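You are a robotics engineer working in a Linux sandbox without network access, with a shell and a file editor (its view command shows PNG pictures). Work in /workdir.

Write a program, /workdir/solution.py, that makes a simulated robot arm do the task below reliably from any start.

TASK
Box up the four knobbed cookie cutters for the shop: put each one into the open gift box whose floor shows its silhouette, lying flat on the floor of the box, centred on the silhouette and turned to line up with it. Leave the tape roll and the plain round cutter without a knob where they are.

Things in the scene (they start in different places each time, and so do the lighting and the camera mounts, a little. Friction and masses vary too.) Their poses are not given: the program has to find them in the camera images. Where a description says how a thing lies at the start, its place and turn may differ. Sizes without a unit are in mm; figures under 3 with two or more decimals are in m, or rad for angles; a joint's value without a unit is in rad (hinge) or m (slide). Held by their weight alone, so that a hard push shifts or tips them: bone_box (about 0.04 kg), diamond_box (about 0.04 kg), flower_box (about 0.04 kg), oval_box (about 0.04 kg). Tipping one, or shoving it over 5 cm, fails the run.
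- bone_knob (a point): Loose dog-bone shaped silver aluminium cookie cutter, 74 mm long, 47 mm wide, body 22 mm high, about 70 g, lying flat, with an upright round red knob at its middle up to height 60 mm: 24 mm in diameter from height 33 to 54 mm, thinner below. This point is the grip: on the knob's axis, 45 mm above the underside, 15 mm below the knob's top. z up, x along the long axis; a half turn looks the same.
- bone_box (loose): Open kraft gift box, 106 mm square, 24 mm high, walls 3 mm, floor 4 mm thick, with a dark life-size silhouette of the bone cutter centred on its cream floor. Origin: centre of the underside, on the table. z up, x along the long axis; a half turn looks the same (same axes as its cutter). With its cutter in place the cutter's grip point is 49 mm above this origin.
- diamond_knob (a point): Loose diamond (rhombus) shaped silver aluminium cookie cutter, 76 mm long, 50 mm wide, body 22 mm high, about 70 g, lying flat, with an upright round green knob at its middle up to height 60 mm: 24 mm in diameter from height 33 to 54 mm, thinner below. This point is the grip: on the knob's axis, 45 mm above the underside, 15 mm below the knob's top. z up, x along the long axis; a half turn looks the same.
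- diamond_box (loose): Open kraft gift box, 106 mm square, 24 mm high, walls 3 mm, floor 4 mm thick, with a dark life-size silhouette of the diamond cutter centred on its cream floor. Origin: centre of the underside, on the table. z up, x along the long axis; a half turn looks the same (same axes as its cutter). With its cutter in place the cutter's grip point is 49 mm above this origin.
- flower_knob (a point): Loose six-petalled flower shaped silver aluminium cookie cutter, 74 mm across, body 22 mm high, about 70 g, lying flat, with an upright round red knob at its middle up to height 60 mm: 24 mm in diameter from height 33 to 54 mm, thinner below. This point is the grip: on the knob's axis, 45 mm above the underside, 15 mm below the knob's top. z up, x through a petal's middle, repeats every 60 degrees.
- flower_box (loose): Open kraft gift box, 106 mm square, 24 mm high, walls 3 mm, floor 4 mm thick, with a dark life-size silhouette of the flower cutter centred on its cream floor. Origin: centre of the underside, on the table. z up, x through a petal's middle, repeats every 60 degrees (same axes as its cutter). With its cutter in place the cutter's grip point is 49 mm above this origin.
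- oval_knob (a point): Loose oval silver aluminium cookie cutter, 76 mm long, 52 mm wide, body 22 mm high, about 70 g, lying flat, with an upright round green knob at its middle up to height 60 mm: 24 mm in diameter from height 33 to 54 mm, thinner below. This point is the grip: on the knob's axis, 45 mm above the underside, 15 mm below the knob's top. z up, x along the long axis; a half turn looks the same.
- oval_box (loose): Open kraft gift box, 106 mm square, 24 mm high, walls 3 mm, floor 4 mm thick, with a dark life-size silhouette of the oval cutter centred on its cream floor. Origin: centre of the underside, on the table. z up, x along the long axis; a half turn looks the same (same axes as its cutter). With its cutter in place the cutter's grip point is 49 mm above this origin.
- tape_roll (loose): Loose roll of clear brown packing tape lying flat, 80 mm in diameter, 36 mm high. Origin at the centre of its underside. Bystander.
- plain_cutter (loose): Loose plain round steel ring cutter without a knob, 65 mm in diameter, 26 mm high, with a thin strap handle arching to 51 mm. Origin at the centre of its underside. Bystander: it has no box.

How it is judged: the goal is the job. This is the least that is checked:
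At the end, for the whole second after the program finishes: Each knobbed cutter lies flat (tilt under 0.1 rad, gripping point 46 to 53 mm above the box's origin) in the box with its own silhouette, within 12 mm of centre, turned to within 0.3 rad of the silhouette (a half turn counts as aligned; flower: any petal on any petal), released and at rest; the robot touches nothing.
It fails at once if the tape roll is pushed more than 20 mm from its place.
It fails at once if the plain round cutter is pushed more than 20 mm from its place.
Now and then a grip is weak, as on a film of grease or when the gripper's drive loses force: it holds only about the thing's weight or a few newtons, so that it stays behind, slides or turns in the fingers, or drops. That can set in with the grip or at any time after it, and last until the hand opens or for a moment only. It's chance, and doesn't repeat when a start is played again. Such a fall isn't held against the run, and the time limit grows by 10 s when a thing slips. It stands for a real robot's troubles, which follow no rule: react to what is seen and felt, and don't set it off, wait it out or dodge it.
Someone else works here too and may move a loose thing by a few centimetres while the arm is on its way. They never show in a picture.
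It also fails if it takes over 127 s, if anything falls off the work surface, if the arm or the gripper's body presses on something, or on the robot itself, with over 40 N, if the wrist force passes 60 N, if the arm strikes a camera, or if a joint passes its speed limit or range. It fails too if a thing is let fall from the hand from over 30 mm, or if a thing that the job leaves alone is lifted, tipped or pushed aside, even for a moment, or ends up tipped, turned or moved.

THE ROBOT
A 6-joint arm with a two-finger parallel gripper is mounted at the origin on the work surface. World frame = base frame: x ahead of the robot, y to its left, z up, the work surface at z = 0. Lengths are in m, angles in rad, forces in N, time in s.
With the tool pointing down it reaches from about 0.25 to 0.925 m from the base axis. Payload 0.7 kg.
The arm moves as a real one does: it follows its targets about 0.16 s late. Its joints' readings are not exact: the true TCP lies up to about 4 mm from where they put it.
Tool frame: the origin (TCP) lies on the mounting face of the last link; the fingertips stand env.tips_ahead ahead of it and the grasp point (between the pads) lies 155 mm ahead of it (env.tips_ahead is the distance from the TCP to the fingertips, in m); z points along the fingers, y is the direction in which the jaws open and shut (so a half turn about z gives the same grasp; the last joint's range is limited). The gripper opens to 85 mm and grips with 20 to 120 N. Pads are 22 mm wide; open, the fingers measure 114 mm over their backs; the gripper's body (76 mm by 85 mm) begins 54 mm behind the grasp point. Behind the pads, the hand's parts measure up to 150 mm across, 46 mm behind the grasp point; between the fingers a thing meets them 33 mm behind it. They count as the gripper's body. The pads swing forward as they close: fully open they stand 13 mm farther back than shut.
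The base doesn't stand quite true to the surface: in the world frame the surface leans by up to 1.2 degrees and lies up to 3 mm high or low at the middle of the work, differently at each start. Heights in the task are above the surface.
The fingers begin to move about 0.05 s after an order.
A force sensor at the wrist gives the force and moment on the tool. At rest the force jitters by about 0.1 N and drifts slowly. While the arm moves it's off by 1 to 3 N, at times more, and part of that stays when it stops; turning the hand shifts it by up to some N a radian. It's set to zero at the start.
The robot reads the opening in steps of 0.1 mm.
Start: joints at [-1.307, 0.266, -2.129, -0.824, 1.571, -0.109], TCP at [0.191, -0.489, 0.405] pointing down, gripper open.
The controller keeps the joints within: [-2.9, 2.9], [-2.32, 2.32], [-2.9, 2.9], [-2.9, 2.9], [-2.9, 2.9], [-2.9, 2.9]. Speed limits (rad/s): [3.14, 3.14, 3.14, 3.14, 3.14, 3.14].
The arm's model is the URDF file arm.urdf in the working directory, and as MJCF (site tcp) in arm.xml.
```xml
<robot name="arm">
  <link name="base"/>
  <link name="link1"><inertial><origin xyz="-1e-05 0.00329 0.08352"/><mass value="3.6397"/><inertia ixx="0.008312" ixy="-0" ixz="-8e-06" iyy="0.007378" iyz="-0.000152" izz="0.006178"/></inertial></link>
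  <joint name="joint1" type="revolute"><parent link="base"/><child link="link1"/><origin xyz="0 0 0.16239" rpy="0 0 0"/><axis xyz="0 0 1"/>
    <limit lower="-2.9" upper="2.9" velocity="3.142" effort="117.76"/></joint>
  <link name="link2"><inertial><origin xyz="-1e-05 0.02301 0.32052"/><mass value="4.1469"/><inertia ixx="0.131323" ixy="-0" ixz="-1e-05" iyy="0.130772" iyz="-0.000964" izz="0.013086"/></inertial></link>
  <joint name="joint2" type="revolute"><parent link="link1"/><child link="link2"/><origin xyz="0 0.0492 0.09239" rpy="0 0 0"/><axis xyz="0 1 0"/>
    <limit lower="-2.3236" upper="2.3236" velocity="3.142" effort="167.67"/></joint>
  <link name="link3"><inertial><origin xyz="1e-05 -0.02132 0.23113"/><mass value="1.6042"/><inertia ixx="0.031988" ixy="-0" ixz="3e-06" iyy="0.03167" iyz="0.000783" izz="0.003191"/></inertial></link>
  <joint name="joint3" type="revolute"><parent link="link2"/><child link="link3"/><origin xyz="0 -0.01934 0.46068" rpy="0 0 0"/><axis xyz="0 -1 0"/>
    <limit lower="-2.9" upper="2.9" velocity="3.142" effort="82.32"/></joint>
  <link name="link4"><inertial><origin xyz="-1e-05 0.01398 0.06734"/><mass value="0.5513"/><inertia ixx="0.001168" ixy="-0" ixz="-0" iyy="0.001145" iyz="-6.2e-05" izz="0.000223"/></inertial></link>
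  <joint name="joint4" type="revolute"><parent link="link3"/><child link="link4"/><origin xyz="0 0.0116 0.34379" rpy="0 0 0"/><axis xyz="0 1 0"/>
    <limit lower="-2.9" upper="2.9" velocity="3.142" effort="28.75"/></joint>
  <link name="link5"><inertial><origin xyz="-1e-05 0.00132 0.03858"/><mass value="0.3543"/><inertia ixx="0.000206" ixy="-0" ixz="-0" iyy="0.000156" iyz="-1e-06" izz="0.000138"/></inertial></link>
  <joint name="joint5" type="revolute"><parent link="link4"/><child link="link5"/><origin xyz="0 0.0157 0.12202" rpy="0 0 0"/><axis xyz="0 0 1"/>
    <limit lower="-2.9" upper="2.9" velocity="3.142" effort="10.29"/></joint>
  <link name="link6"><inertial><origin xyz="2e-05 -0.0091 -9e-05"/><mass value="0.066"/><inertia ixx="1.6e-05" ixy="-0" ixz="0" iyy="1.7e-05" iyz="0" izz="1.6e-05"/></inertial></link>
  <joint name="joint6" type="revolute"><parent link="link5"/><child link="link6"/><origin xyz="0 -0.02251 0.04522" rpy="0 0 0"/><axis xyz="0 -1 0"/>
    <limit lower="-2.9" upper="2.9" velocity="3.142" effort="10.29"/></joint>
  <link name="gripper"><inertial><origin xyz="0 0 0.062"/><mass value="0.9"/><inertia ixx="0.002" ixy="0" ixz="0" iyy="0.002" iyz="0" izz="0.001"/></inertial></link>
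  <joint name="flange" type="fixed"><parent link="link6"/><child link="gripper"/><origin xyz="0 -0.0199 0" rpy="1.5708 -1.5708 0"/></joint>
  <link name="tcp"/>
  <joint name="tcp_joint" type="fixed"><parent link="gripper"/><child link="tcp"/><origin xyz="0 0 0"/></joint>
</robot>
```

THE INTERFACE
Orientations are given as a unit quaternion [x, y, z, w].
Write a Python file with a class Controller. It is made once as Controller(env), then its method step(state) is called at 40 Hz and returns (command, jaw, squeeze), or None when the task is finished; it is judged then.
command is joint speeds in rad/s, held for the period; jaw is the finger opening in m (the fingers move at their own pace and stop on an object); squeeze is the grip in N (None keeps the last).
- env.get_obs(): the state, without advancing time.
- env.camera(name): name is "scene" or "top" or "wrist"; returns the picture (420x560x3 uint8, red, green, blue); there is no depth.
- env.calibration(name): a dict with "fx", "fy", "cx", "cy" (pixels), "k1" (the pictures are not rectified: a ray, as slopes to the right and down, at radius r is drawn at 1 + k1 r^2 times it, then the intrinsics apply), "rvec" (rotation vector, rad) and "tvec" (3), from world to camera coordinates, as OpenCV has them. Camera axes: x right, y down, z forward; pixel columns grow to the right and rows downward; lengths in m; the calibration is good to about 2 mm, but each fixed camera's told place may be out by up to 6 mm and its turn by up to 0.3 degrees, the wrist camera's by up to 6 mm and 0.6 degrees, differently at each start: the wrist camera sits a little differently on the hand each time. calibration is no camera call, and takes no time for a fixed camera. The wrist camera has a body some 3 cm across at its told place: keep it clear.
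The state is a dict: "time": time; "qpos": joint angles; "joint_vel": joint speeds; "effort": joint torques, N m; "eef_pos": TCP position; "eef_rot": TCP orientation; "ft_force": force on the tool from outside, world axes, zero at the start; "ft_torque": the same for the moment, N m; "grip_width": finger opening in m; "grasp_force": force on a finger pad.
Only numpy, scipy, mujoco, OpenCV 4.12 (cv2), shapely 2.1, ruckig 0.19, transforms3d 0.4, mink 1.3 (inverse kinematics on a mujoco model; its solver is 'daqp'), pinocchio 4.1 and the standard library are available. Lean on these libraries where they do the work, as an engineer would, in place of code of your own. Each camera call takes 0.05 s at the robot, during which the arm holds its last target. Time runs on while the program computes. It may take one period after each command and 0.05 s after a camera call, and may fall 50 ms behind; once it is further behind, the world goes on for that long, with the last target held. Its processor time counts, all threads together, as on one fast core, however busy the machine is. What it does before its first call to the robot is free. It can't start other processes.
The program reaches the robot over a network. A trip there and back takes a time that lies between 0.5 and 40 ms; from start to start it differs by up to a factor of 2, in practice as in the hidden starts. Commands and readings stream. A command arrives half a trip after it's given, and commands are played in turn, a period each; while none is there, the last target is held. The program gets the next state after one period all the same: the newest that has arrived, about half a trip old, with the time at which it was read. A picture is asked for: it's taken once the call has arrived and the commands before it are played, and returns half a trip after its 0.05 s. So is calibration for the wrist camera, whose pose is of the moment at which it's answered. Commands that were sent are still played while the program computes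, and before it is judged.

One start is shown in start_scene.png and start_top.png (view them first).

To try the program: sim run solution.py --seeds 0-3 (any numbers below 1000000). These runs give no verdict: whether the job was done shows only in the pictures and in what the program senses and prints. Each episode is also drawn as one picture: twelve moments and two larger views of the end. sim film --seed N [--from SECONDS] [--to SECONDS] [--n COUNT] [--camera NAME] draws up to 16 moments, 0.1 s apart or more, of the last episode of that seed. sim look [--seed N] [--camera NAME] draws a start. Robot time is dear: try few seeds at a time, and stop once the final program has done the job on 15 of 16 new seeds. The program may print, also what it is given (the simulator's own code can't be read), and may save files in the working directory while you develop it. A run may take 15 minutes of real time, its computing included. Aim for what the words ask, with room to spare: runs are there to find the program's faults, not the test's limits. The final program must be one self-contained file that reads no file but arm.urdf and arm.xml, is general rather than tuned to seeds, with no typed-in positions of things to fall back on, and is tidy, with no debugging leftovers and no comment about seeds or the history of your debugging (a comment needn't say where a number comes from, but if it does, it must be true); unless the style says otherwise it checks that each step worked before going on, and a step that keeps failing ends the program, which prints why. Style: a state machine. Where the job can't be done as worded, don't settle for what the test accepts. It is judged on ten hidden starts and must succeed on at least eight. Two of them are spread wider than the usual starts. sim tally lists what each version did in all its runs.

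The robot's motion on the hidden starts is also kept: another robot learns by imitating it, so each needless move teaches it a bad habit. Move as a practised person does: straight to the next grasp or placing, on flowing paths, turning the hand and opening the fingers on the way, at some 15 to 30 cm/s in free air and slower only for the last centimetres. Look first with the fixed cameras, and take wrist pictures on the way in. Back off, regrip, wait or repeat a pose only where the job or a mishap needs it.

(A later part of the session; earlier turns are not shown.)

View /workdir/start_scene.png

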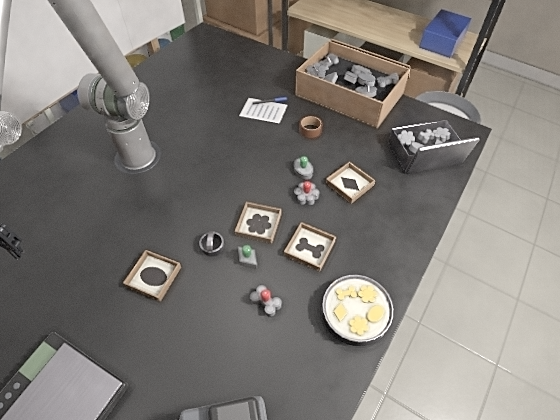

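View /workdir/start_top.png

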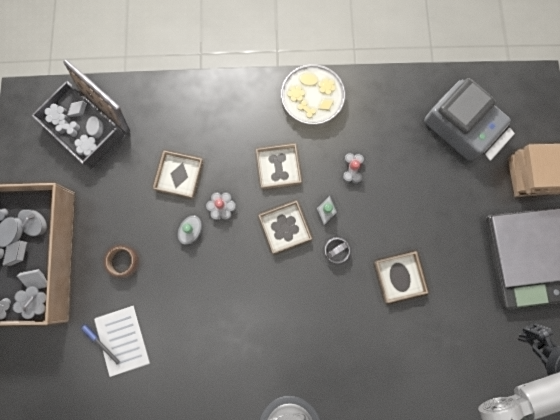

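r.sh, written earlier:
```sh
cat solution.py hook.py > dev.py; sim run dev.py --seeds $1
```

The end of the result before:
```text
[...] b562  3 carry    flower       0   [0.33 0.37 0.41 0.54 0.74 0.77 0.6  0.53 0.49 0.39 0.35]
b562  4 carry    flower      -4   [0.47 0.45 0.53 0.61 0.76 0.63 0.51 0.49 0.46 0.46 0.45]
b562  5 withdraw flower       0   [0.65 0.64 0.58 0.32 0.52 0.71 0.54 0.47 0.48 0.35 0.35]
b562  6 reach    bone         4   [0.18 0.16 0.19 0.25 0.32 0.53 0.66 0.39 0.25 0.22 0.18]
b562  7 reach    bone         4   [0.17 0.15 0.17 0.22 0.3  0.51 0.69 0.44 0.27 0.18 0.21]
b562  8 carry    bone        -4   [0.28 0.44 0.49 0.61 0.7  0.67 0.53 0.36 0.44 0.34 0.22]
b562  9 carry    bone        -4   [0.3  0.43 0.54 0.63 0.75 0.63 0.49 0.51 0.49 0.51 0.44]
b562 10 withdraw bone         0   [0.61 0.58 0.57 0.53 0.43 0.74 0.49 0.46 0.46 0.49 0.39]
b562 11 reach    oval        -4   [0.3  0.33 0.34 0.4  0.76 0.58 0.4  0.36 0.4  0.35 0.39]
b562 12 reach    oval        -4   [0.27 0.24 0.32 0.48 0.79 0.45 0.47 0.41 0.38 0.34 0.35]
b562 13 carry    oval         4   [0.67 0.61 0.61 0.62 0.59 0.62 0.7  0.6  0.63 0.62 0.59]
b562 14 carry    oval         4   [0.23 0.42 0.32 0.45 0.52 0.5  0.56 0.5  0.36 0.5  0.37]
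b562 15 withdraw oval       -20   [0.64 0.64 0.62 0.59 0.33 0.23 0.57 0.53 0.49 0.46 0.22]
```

```bash
cd /workdir && cat -n solution.py | sed -n 1,600p
```

```bash
cd /workdir && cat -n solution.py | sed -n '600,1200p'
```

```bash
cd /workdir && cat hook.py r.sh refit.py t10.py ed.py; ls data pics | head -80; sim tally | tail -30
```

```text
     1	"""Box four knobbed cookie cutters, each on its own silhouette.
     2	
     3	The fixed cameras give the layout. Wrist pictures taken on the way in correct it: outline
     4	models of the cutters and boxes are fitted to the edges in the picture. A state machine
     5	(Controller) sets the goals of a jerk-limited hand motion (Motion) and checks every step.
     6	
     7	A pose is a 4x4 matrix. The origin of a cutter or a box is the centre of its underside.
     8	The hand frame has its origin at the grasp point, z up along the hand, x towards the wrist
     9	camera and y along the jaws.
    10	"""
    11	import itertools
    12	from collections import Counter, deque, namedtuple
    13	
    14	import cv2
    15	import mink
    16	import mujoco
    17	import numpy as np
    18	import ruckig
    19	import shapely
    20	from numpy.lib.stride_tricks import sliding_window_view
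    21	from scipy.interpolate import CubicHermiteSpline
    22	from scipy.optimize import linear_sum_assignment
    23	from shapely import affinity
    24	
    25	cv2.setNumThreads(1)
    26	
    27	# The things.
    28	COLOUR = {"bone": "red", "flower": "red", "diamond": "green", "oval": "green"}
    29	TWIN = {"bone": "flower", "flower": "bone", "diamond": "oval", "oval": "diamond"}
    30	SYMMETRY = {"bone": np.pi, "flower": np.pi / 3, "diamond": np.pi, "oval": np.pi}
    31	BODY_TOP, KNOB_MIDDLE, KNOB_TOP = 0.022, 0.050, 0.0605
    32	KNOB_RADIUS, SCREW_RADIUS = 0.012, 0.003
    33	BOX_INNER, BOX_FLOOR, BOX_RIM = 0.050, 0.004, 0.024
    34	
    35	# The robot.
    36	PERIOD = 0.025
    37	GRASP_AHEAD = 0.155
    38	REACH = (0.25, 0.88)
    39	PICTURE_AGE = 0.053      # a picture is this much older than the state read after it
    40	JOINT_SPEED = 2.5
    41	HAND_TURN = 1.7          # how far the hand is planned to turn from pointing away from the base
    42	OPEN, SQUEEZE = 0.052, 40.0
    43	
    44	# Heights of the grasp point above the underside of the cutter to be picked.
    45	GRIP_HEIGHT = 0.048      # the pads span the knob and stay clear of the body
    46	PICK_HOVER = 0.090       # the fingertips are above the knob
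    47	PICK_CRUISE = 0.125
    48	SEARCH_HEIGHT = 0.20
    49	# Heights of a carried cutter's underside above the table.
    50	LIFT_CLEAR = 0.032       # above the box walls
    51	PLACE_HOVER = 0.036
    52	PLACE_CRUISE = 0.083     # above the other knobs
    53	
    54	# Speeds.
    55	TRAVEL_SPEED, CLIMB_SPEED, SINK_SPEED, TOUCH_SPEED = 0.28, 0.20, 0.13, 0.025
    56	CREEP = 0.009            # the last stretch before touching down, taken at TOUCH_SPEED
    57	BRAKING = 0.016          # distance in which a descent can be stopped
    58	
    59	# Checks.
    60	GOOD_FIT, FAIR_FIT = 0.62, 0.4
    61	TOUCH_FORCE, BUMP_FORCE = 4.0, 11.0
    62	PLACED_OFFSET, PLACED_TURN, PLACED_TILT = 0.007, 0.17, 0.08
    63	PROPPED_TILT = 0.1
    64	MAX_TRIES = 6
    65	
    66	
    67	# ---------------------------------------------------------------- geometry
    68	
    69	def pose(position=(0, 0, 0), rotvec=(0, 0, 0)):
    70	    matrix = np.eye(4)
    71	    matrix[:3, :3] = cv2.Rodrigues(np.array(rotvec, float))[0]
    72	    matrix[:3, 3] = position
    73	    return matrix
    74	
    75	
    76	def turned(matrix, angle):
    77	    """The pose turned about its own z axis."""
    78	    return matrix @ pose(rotvec=(0, 0, angle))
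    79	
    80	
    81	def hand_pose(position, yaw, pitch):
    82	    return pose(position, (0, 0, yaw)) @ pose(rotvec=(0, pitch, 0))
    83	
    84	
    85	def transform(matrix, points):
    86	    """Points (n, 3) moved by one pose, or by each of a stack of poses."""
    87	    return np.asarray(points) @ np.swapaxes(matrix[..., :3, :3], -1, -2) + matrix[..., None, :3, 3]
    88	
    89	
    90	def on_axis(matrix, height):
    91	    return matrix[:3, 3] + height * matrix[:3, 2]
    92	
    93	
    94	def yaw_of(matrix):
    95	    return np.arctan2(matrix[1, 0], matrix[0, 0])
    96	
    97	
    98	def tilt_of(matrix):
    99	    return np.arccos(np.clip(matrix[2, 2], -1, 1))
   100	
   101	
   102	def lean_of(matrix):
   103	    """About the rotation vector that tips the vertical onto the pose's z axis."""
   104	    return np.cross([0, 0, 1], matrix[:3, 2])
   105	
   106	
   107	def bearing(point):
   108	    return np.arctan2(point[1], point[0])
   109	
   110	
   111	def wrap(angle, period):
   112	    return (angle + period / 2) % period - period / 2
   113	
   114	
   115	def distance(a, b):
   116	    """Horizontal distance between two points."""
   117	    return np.hypot(a[0] - b[0], a[1] - b[1])
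   118	
   119	
   120	def circle(radius, height, count=12):
   121	    angles = np.linspace(0, 2 * np.pi, count, endpoint=False)
   122	    return np.c_[radius * np.cos(angles), radius * np.sin(angles), np.full(count, height)]
   123	
   124	
   125	def nearest_yaw(yaw, period, present, place):
   126	    """Of yaw and its repeats, the nearest to the present one that the wrist can take at place."""
   127	    options = present + wrap(yaw - present, period) + period * np.arange(-3, 4)
   128	    options = options[np.abs(options - bearing(place)) < HAND_TURN + 0.8]
   129	    return options[np.abs(options - present).argmin()]
   130	
   131	
   132	TOOL_IN_HAND = pose((0, 0, GRASP_AHEAD), (np.pi, 0, 0))
   133	
   134	
   135	# ---------------------------------------------------------------- edge models
   136	
   137	# Points on edges, unit tangents, the picture channel in which each shows, and that channel's
   138	# step towards the tangent's right: +1 up, -1 down, 0 either.
   139	Edges = namedtuple("Edges", "points tangents channels steps")
   140	BRIGHTNESS, WARMTH = 0, 1
   141	
   142	
   143	def thinned(edges, stride):
   144	    return Edges(*(field[::stride] for field in edges))
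   145	
   146	
   147	def join(*parts):
   148	    return Edges(*(np.concatenate(field) for field in zip(*parts)))
   149	
   150	
   151	def edges_along(shape, height, step, spacing=0.003, channel=BRIGHTNESS):
   152	    """Edges round a flat shape; step is the channel's change on leaving it."""
   153	    parts = []
   154	    for polygon in shapely.get_parts(shape):
   155	        ring = shapely.orient_polygons(polygon).exterior
   156	        count = int(ring.length / spacing)
   157	        along = (np.arange(count) + 0.5) * ring.length / count
   158	        here, ahead = (shapely.get_coordinates(ring.interpolate(along + d)) for d in (0, 1e-5))
   159	        parts.append(Edges(np.c_[here, np.full(count, height)], np.c_[(ahead - here) / 1e-5, np.zeros(count)],
   160	                           np.full(count, channel), np.full(count, step)))
   161	    return join(*parts)
   162	
   163	
   164	def outline(name, margin):
   165	    """A cutter's shape from above, grown by a margin; a negative one gives its lighter plate."""
   166	    def disc(x, y, radius):
   167	        return shapely.Point(x, y).buffer(radius + margin)
   168	
   169	    if name == "bone":
   170	        lobes = [disc(x, y, 0.0125) for x in (-0.025, 0.025) for y in (-0.0112, 0.0112)]
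   171	        bar = shapely.box(-0.025, -0.0105, 0.025, 0.0105)
   172	        return shapely.union_all(lobes + [bar] if margin > 0 else lobes)
   173	    if name == "flower":
   174	        petals = [disc(x, y, 0.013) for x, y, _ in circle(0.0245, 0, 6)]
   175	        return shapely.union_all(petals + [disc(0, 0, 0.02)] if margin > 0 else petals)
   176	    if name == "oval":
   177	        return affinity.scale(shapely.Point(0, 0).buffer(1), 0.0385 + margin, 0.0265 + margin)
   178	    length, width = 0.0386 + 1.3 * margin, 0.0252 + 0.85 * margin
   179	    return shapely.Polygon([(length, 0), (0, width), (-length, 0), (0, -width)])
   180	
   181	
   182	RIM_MARGIN, PLATE_MARGIN = 0.0007, -0.004
   183	CUTTER_RIM = {name: edges_along(outline(name, RIM_MARGIN), BODY_TOP, 0) for name in COLOUR}
   184	CUTTER_EDGES = {name: join(rim, edges_along(outline(name, PLATE_MARGIN), BODY_TOP, -1))
   185	                for name, rim in CUTTER_RIM.items()}
   186	CUTTER_BODY = {name: np.r_[rim.points, rim.points * [1, 1, 0]] for name, rim in CUTTER_RIM.items()}
   187	KNOB_BODY = np.r_[circle(KNOB_RADIUS, 0.032), circle(KNOB_RADIUS, KNOB_TOP)]
   188	SILHOUETTE = {name: edges_along(outline(name, RIM_MARGIN), BOX_FLOOR, 1, 0.004) for name in COLOUR}
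   189	FLOOR_BORDER = edges_along(shapely.box(-BOX_INNER, -BOX_INNER, BOX_INNER, BOX_INNER),
   190	                           BOX_FLOOR, 1, 0.004, WARMTH)
   191	
   192	
   193	def box_edges(name, box, eye):
   194	    """The edges in a box as seen from eye; with no name, without its silhouette.
   195	
   196	    The floor ends at a wall's foot where the wall's inside is in view, and otherwise at its rim.
   197	    """
   198	    outward = np.cross(FLOOR_BORDER.tangents, [0, 0, 1])
   199	    points = FLOOR_BORDER.points.copy()
   200	    points[outward @ transform(np.linalg.inv(box), [eye])[0] > BOX_INNER, 2] = BOX_RIM
   201	    border = FLOOR_BORDER._replace(points=points)
   202	    return join(SILHOUETTE[name], border) if name else border
   203	
   204	
   205	def pad_edges(opening):
   206	    """The edges of the fully open finger pads that the wrist camera sees, in the hand frame."""
   207	    side, tip, root, rubber, back = 0.010, -0.002, 0.030, 0.0018, 0.0071
   208	    lines = [((side, depth, root), (side, depth, tip + 0.001)) for depth in (rubber, back)]
   209	    lines += [((side, 0.001, tip), (side, back, tip)),
   210	              ((0.007, 0, tip - 0.0005), (-0.006, 0, tip - 0.0005)),
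   211	              ((-side, 0, tip + 0.005), (-side, 0, root - 0.008))]
   212	    parts = []
   213	    for line, finger in itertools.product(lines, (-1, 1)):
   214	        start, end = (np.array(line) + [0, opening / 2, 0]) * [1, finger, 1]
   215	        along = (end - start) / np.linalg.norm(end - start)
   216	        parts.append(Edges(np.linspace(start, end, 12), np.tile(along, (12, 1)),
   217	                           np.full(12, BRIGHTNESS), np.zeros(12, int)))
   218	    return join(*parts)
   219	
   220	
   221	def finger_solids(opening):
   222	    """Blocks round the pads and knuckles, in the hand frame."""
   223	    blocks = [((-0.011, 0.011), (0, 0.013), (-0.016, 0.03)),
   224	              ((-0.014, 0.014), (0.002, 0.05), (0.02, 0.06))]
   225	    return [(np.array(list(itertools.product(*block))) + [0, opening / 2, 0]) * [1, finger, 1]
   226	            for block in blocks for finger in (-1, 1)]
   227	
   228	
   229	# ---------------------------------------------------------------- pictures
   230	
   231	Fit = namedtuple("Fit", "pose quality")
   232	Knob = namedtuple("Knob", "position tint corner")
   233	NO_FIT = Fit(None, 0.0)
   234	
   235	
   236	def best_fit(fits):
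   237	    return max(fits, key=lambda fit: fit.quality, default=NO_FIT)
   238	
   239	
   240	def camera_pose(calibration):
   241	    return np.linalg.inv(pose(calibration["tvec"], calibration["rvec"]))
   242	
   243	
   244	def unit_gradients(image, faint):
   245	    """The x and y gradients, of unit length wherever they are well above faint."""
   246	    gx, gy = (cv2.Sobel(image, cv2.CV_32F, *order, scale=1 / 8) for order in ((1, 0), (0, 1)))
   247	    return np.array([gx, gy]) / np.sqrt(gx * gx + gy * gy + faint ** 2)
   248	
   249	
   250	class View:
   251	    """A picture with its camera model; fits edge models to it."""
   252	
   253	    def __init__(self, image, lens, camera):
   254	        self.image = image
   255	        self.focal = np.array([lens["fx"], lens["fy"]])
   256	        self.centre = np.array([lens["cx"], lens["cy"]])
   257	        self.k1 = lens["k1"]
   258	        self.camera = camera
   259	        self.from_world = np.linalg.inv(camera)
   260	        self.eye = camera[:3, 3]
   261	        # Warmth is a colour ratio: it shows the kraft walls and is blind to shadows.
   262	        red, _, blue = cv2.split(cv2.GaussianBlur(image.astype(np.float32), (0, 0), 0.7))
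   263	        self.channels = cv2.merge([blue, 500 * (red - blue) / (red + blue + 20)])
   264	        self.hidden = np.zeros(image.shape[:2], np.uint8)
   265	        self.gradients = {}
   266	
   267	    def project(self, points):
   268	        local = points @ self.from_world[:3, :3].T + self.from_world[:3, 3]
   269	        slopes = local[..., :2] / np.maximum(local[..., 2:], 0.01)
   270	        radius2 = np.minimum(slopes[..., :1] ** 2 + slopes[..., 1:] ** 2, 2.0)
   271	        return slopes * (1 + self.k1 * radius2) * self.focal + self.centre
   272	
   273	    def point_at(self, pixel, height):
   274	        """Where a pixel's ray meets a level plane."""
   275	        drawn = slopes = (np.asarray(pixel) - self.centre) / self.focal
   276	        for _ in range(4):
   277	            slopes = drawn / (1 + self.k1 * slopes @ slopes)
   278	        ray = self.camera[:3, :3] @ np.r_[slopes, 1]
   279	        return self.eye + ray * (height - self.eye[2]) / ray[2]
   280	
   281	    def scale_at(self, point):
   282	        """Pixels per metre at a point."""
   283	        return self.focal[0] / max(transform(self.from_world, [point])[0, 2], 0.01)
   284	
   285	    def covered(self, solids, margin=3):
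   286	        """A mask of what is hidden, with these convex solids in the way as well."""
   287	        mask = self.hidden.copy()
   288	        for solid in solids:
   289	            hull = cv2.convexHull(self.project(solid).round().astype(np.int32))
   290	            cv2.fillConvexPoly(mask, hull, 1)
   291	            cv2.polylines(mask, [hull], True, 1, 2 * margin)
   292	        return mask
   293	
   294	    def draw(self, edges, poses):
   295	        """The pixels of a model's edges and the normals towards their right-hand side."""
   296	        pixels = self.project(transform(poses, edges.points))
   297	        along = self.project(transform(poses, edges.points + 1e-4 * edges.tangents)) - pixels
   298	        along /= np.hypot(along[..., :1], along[..., 1:]) + 1e-12
   299	        return pixels, along[..., ::-1] * [-1, 1]
   300	
   301	    def gradient(self, level):
   302	        """Unit gradients [axis, channel, row, column] at a pyramid level."""
   303	        if level not in self.gradients:
   304	            image = self.channels
   305	            for _ in range(level):
   306	                image = cv2.pyrDown(image)
   307	            self.gradients[level] = np.moveaxis(unit_gradients(image, 4.0), 3, 1).copy()
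   308	        return self.gradients[level]
   309	
   310	    def search(self, edges, poses, radius, level, mask):
   311	        """The best of some poses, each also shifted sideways by up to radius (m)."""
   312	        poses, size = np.array(poses), 2 ** level
   313	        reach = min(int(round(radius * self.scale_at(poses[0, :3, 3]) / size)), 40)
   314	        pad = 2 * reach + 1
   315	        field = self.gradient(level) * (mask[::size, ::size] == 0)
   316	        field = np.pad(field, ((0, 0), (0, 0), (pad, pad), (pad, pad)))
< truncated lines 317-340 >
..., slope * edges.steps[:, None])
   341	        ticks = ticks[2:-2]
   342	        peak = (slope[:, 1:-1] / (1 + (ticks / span) ** 2)).argmax(1)
   343	        before, at, after = (slope[np.arange(len(peak)), peak + k] for k in range(3))
   344	        fine = 0.5 * (after - before) / np.maximum(2 * at - before - after, 1e-3)
   345	        return ticks[peak] + fine.clip(-1, 1), at
   346	
   347	    def refine(self, edges, start, slack, mask, spans, anchor=None):
   348	        """Robust Gauss-Newton fit of a pose; its quality is the share of visible edges matched.
   349	
   350	        slack: how far the start may be out, along and about the three world axes.
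   351	        spans: for each iteration, how many pixels away an edge is sought.
   352	        anchor: a model point with the pixel at which it is seen.
   353	        """
   354	        def moved(change):
   355	            matrix = pose(start[:3, 3] + change[:3], change[3:])
   356	            matrix[:3, :3] = matrix[:3, :3] @ start[:3, :3]
   357	            return matrix
   358	
   359	        unmasked = np.pad(mask[3:-3, 3:-3] == 0, 3)
   360	        change, small = np.zeros(6), 1e-5
   361	        for span in spans:
   362	            pixels, normals = self.draw(edges, moved(change))
   363	            u, v = pixels.round().astype(int).clip(0, np.array(mask.shape[::-1]) - 1).T
   364	            seen = unmasked[v, u]
   365	            if seen.mean() < 0.15:
   366	                return Fit(start, 0.0)
   367	            offsets, contrast = self.edge_offsets(edges, pixels, normals, span)
   368	            nudged = np.array([moved(change + step) for step in small * np.eye(6)])
   369	            rows = ((self.project(transform(nudged, edges.points)) - pixels) * normals).sum(2).T / small
   370	            weights = seen * (contrast / 6).clip(0, 1) / (1 + (offsets / (0.3 * span)) ** 2)
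   371	            normal = rows.T @ (rows * weights[:, None]) + np.diag(1 / np.square(slack))
   372	            pull = rows.T @ (offsets * weights) - change / np.square(slack)
   373	            if anchor is not None:
   374	                drawn = self.project(transform(moved(change), [anchor[0]]))[0]
   375	                rows = (self.project(transform(nudged, [anchor[0]]))[:, 0] - drawn).T / small
   376	                normal += 5 * rows.T @ rows
   377	                pull += 5 * rows.T @ (anchor[1] - drawn)
   378	            change += np.linalg.solve(normal, pull)
   379	        matched = (np.abs(offsets) < 0.7 * spans[-1]) & (contrast > 2)
   380	        return Fit(moved(change), matched[seen].mean())
   381	
   382	    def knobs(self, colour, height):
   383	        """The blobs of a knob's colour and size, placed at a given height."""
   384	        red, green, blue = cv2.split(self.image.astype(np.float32))
   385	        if colour == "red":
   386	            # Kraft and tape are reddish too, but have more green than blue.
   387	            tint = (red - green - 2.5 * np.maximum(green - blue, 0) - 5) / (red + 30)
   388	        else:
   389	            tint = (green - np.maximum(red, blue)) / (green + 30)
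   390	        _, labels, stats, _ = cv2.connectedComponentsWithStats((tint > 0.05).astype(np.uint8))
   391	        found = []
   392	        for label in np.flatnonzero(stats[1:, 4] > 12) + 1:
   393	            left, top, width, rows, _ = stats[label]
   394	            patch = np.s_[top:top + rows, left:left + width]
   395	            blob = labels[patch] == label
   396	            blob &= tint[patch] > 0.4 * np.percentile(tint[patch][blob], 90)
   397	            corner = np.array([left, top])
   398	            position = self.point_at(np.argwhere(blob).mean(0)[::-1] + corner, height)
   399	            size = blob.sum() / (np.pi * (KNOB_RADIUS * self.scale_at(position)) ** 2)
   400	            if 0.3 < size < 4 and np.hypot(*position[:2]) < REACH[1]:
   401	                found.append(Knob(position, tint[patch], corner))
   402	        return found
   403	
   404	
   405	# ---------------------------------------------------------------- finding things from afar
   406	
   407	FAR_SLACK = (0.01, 0.01, 1e-4, 1e-3, 1e-3, 0.2)
   408	
   409	
   410	def flat_turns(name, position, step):
   411	    return [pose(position, (0, 0, angle)) for angle in np.arange(0, SYMMETRY[name] - 1e-6, step)]
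   412	
   413	
   414	def assign(fits, least):
   415	    """Give each name a candidate of its own; fits[name] holds one Fit per candidate."""
   416	    names = list(fits)
   417	    table = np.array([[fit.quality for fit in fits[name]] for name in names])
   418	    pairs = zip(*linear_sum_assignment(table, maximize=True))
   419	    return {names[row]: fits[names[row]][col].pose for row, col in pairs if table[row, col] > least}
   420	
   421	
   422	def box_candidates(view, count=7):
   423	    """Places within reach where a dark middle has a bright, warm-coloured ring all round it."""
   424	    cell = 0.005
   425	    x, y = np.meshgrid(np.arange(0, REACH[1], cell), np.arange(-REACH[1], REACH[1], cell))
   426	    pixels = view.project(np.dstack([x, y, np.full_like(x, BOX_FLOOR)])).astype(np.float32)
   427	    plan = cv2.remap(view.image, pixels, None, cv2.INTER_LINEAR, borderMode=cv2.BORDER_REPLICATE)
   428	    red, _, blue = cv2.split(plan.astype(np.float32))
   429	    dx, dy = np.mgrid[-13:14, -13:14] * cell
   430	    radius, sector = np.hypot(dx, dy), np.floor(np.arctan2(dy, dx) / (np.pi / 2)) % 4
   431	
   432	    def ring_excess(channel, inner, outer):
   433	        ring = (radius > inner) & (radius < outer)
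   434	        means = [cv2.filter2D(channel, -1, part / part.sum())
   435	                 for part in [radius < 0.009] + [ring & (sector == k) for k in range(4)]]
   436	        return np.maximum(np.min(means[1:], axis=0) - means[0], 0)
   437	
   438	    score = ring_excess(blue, 0.032, 0.046) * ring_excess(red - blue, 0.040, 0.064)
   439	    score[(np.hypot(x, y) < REACH[0]) | (np.hypot(x, y) > REACH[1])] = -1
   440	    places = []
   441	    for _ in range(count):
   442	        best = np.unravel_index(score.argmax(), score.shape)
   443	        places.append(np.array([x[best], y[best], 0.0]))
   444	        score[np.hypot(x - x[best], y - y[best]) < 0.06] = -1
   445	    return places
   446	
   447	
   448	def far_box(view, name, place):
   449	    rough = view.search(SILHOUETTE[name], flat_turns(name, place, 0.13), 0.012, 0, view.hidden)
   450	    # The flower repeats more often than its square box does.
   451	    turns = [turned(rough.pose, angle) for angle in np.arange(0, np.pi - 1e-6, SYMMETRY[name])]
   452	    whole = best_fit(view.search(box_edges(name, box, view.eye), [box], 0.0, 0, view.hidden)
   453	                     for box in turns)
   454	    return Fit(whole.pose, rough.quality + 0.3 * whole.quality)
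   455	
   456	
   457	def survey_boxes(view):
   458	    """The poses of the empty boxes in a fixed camera's picture."""
   459	    places = box_candidates(view)
   460	    boxes = assign({name: [far_box(view, name, place) for place in places] for name in COLOUR}, 0.8)
   461	    return {name: view.refine(box_edges(name, box, view.eye), box, FAR_SLACK, view.hidden, (2, 2, 2)).pose
   462	            for name, box in boxes.items()}
   463	
   464	
   465	def far_cutter(view, name, knob):
   466	    foot = knob.position - [0, 0, KNOB_MIDDLE]
   467	    mask = view.covered([KNOB_BODY + foot], 0)
   468	    return view.search(CUTTER_RIM[name], flat_turns(name, foot, 0.1), 0.004, 0, mask)
   469	
   470	
   471	def far_filled_box(view, expected):
   472	    """A box with its cutter in it, within a few centimetres of where it is expected."""
   473	    edges = box_edges(None, expected, view.eye)
   474	    turns = [turned(expected, angle) for angle in np.linspace(-0.5, 0.5, 11)]
   475	    rough = view.search(thinned(edges, 2), turns, 0.05, 0, view.hidden)
   476	    return view.refine(edges, rough.pose, FAR_SLACK, view.hidden, (2, 2, 2))
   477	
   478	
   479	def survey_cutters(view):
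   480	    """The poses of the cutters in a fixed camera's picture."""
   481	    cutters = {}
   482	    for colour in ("red", "green"):
   483	        knobs = view.knobs(colour, KNOB_MIDDLE)
   484	        cutters.update(assign({name: [far_cutter(view, name, knob) for knob in knobs]
   485	                               for name in COLOUR if COLOUR[name] == colour}, 0.35))
   486	    return cutters
   487	
   488	
   489	# ---------------------------------------------------------------- finding things close up
   490	
   491	FLAT_SLACK = (0.02, 0.02, 0.01, 0.006, 0.006, 0.2)
   492	GRIPPED_SLACK = (0.02, 0.02, 0.0002, 0.004, 0.004, 0.2)
   493	LEANING_SLACK = (0.02, 0.02, 0.01, 0.1, 0.1, 0.2)
   494	PAD_SLACK = (0.01, 0.01, 0.01, 1e-3, 1e-3, 0.01)
   495	
   496	
   497	def find_pads(view, opening):
   498	    """Where the open pads seem to be, in a wrist view that is posed in the hand frame."""
   499	    edges = pad_edges(opening)
   500	    depths = [pose((0, 0, depth)) for depth in np.linspace(-0.009, 0.009, 13)]
   501	    rough = view.search(edges, depths, 0.009, 1, view.hidden)
   502	    return view.refine(edges, rough.pose, PAD_SLACK, view.hidden, (3, 2, 2))
   503	
   504	
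   505	def find_screw(view, knob):
   506	    """The pixel of the bare screw on a knob's top, a circle where the tint rises outwards; or None."""
   507	    radius = SCREW_RADIUS * view.scale_at(knob.position + [0, 0, KNOB_TOP - KNOB_MIDDLE])
   508	    reach = int(radius) + 3
   509	    down, right = np.mgrid[-reach:reach + 1, -reach:reach + 1]
   510	    spread = np.hypot(down, right)
   511	    ring = np.exp(-(spread - radius) ** 2)
   512	    ring /= ring.sum() * np.maximum(spread, 1)
   513	    gx, gy = unit_gradients(cv2.GaussianBlur(knob.tint, (0, 0), 0.8), 0.01)
   514	    match = sum(cv2.filter2D(slope, -1, ring * outward, borderType=cv2.BORDER_CONSTANT)
   515	                for slope, outward in ((gx, right), (gy, down)))
   516	    if match.max() < 0.55:
   517	        return None
   518	    best = np.array(np.unravel_index(match.argmax(), match.shape))
   519	    near = np.argwhere(match > 0.9 * match.max())
   520	    return near[np.linalg.norm(near - best, axis=1) < radius].mean(0)[::-1] + knob.corner
   521	
   522	
   523	class CutterFinder:
   524	    """Fits a cutter's edges to a wrist picture, hung from the pixel of the screw on its knob."""
   525	
   526	    TOP = np.array([0, 0, KNOB_TOP])
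   527	    UPRIGHT = np.zeros(3)
   528	
   529	    def __init__(self, view, name, screw):
   530	        self.view, self.name, self.screw = view, name, screw
   531	
   532	    def sweep(self, leans, heights, turn_step=0.07, stride=2):
   533	        """The best pose of all turns, with these leans and these heights of the screw."""
   534	        turns = np.array(flat_turns(self.name, -self.TOP, turn_step))
   535	        tops = [self.view.point_at(self.screw, height) for height in heights]
   536	        poses = np.concatenate([pose(top, lean) @ turns for top in tops for lean in leans])
   537	        edges = thinned(CUTTER_EDGES[self.name], stride)
   538	        return self.view.search(edges, poses, 0.0, 1, self.view.hidden).pose
   539	
   540	    def settle(self, start, slack, spans=(4, 3, 2, 2)):
   541	        mask = self.view.covered([transform(start, KNOB_BODY)])
   542	        return self.view.refine(CUTTER_EDGES[self.name], start, slack, mask, spans, (self.TOP, self.screw))
   543	
   544	    def shifted(self, expected, height):
   545	        """The expected pose moved so that its screw is where it is seen, at this height."""
   546	        return pose(self.view.point_at(self.screw, height) - on_axis(expected, KNOB_TOP)) @ expected
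   547	
   548	    def standing(self, expected):
   549	        """Upright near the expected height, or leaning a little if that fits clearly better."""
   550	        height = on_axis(expected, KNOB_TOP)[2]
   551	        heights = height + np.linspace(-0.015, 0.015, 9)
   552	        starts = [self.shifted(pose(expected[:3, 3], (0, 0, yaw_of(expected))), height),
   553	                  self.sweep([self.UPRIGHT], [height]), self.sweep([self.UPRIGHT], heights)]
   554	        upright = max((self.settle(start, FLAT_SLACK) for start in starts),
   555	                      key=lambda fit: fit.quality - 10 * abs(fit.pose[2, 3] - expected[2, 3]))
   556	        if upright.quality > 0.75:
   557	            return upright
   558	        starts = [upright.pose, self.sweep([lean_of(expected)], heights)]
   559	        leaning = best_fit(self.settle(start, LEANING_SLACK, (6, 4, 3, 2, 2)) for start in starts)
   560	        return leaning if leaning.quality > upright.quality + 0.1 else upright
   561	
   562	    def leaning(self, heights):
   563	        """At any lean that a box wall can give it. This search is slow."""
   564	        leans = [(x, y, 0) for x, y in itertools.product(np.linspace(-0.63, 0.63, 15), repeat=2)
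   565	                 if np.hypot(x, y) < 0.65]
   566	        starts = [self.sweep(leans, [height], 0.13, 3) for height in heights]
   567	        return best_fit(self.settle(start, LEANING_SLACK, (10, 8, 6, 4, 3, 2, 2)) for start in starts)
   568	
   569	    def gripped(self, expected):
   570	        """Between the pads, where it can only have slid down, turned or swung.
   571	
   572	        Too little of it shows there to tell its distance, so the screw's pixel gives the slide.
   573	        """
   574	        tops = np.array([on_axis(expected, KNOB_TOP - slide) for slide in np.arange(0, 0.025, 0.001)])
   575	        height = tops[np.linalg.norm(self.view.project(tops) - self.screw, axis=1).argmin(), 2]
   576	        unturned = self.settle(self.shifted(expected, height), GRIPPED_SLACK)
   577	        if unturned.quality > GOOD_FIT:
   578	            return unturned
   579	        fit = best_fit([unturned, self.settle(self.sweep([lean_of(expected)], [height]), GRIPPED_SLACK)])
   580	        if fit.quality > FAIR_FIT + 0.1:
   581	            return fit
   582	        swung = self.leaning([height])
   583	        same_height = abs(on_axis(swung.pose, KNOB_TOP)[2] - height) < 0.005
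   584	        return swung if swung.quality > GOOD_FIT and same_height else fit
   585	
   586	
   587	def near_cutter(view, name, knob, expected, table=None):
   588	    """A loose cutter's pose; given the table's height, it may also be propped up on something."""
   589	    screw = find_screw(view, knob)
   590	    if screw is None:
   591	        return NO_FIT
   592	    finder = CutterFinder(view, name, screw)
   593	    fit = finder.standing(expected)
   594	    if table is not None and fit.quality < GOOD_FIT:
   595	        fit = best_fit([fit, finder.leaning(table + np.linspace(0.058, 0.088, 5))])
   596	    return fit
   597	
   598	
   599	def held_cutter(view, name, knob, expected):
   600	    screw = find_screw(view, knob)
```

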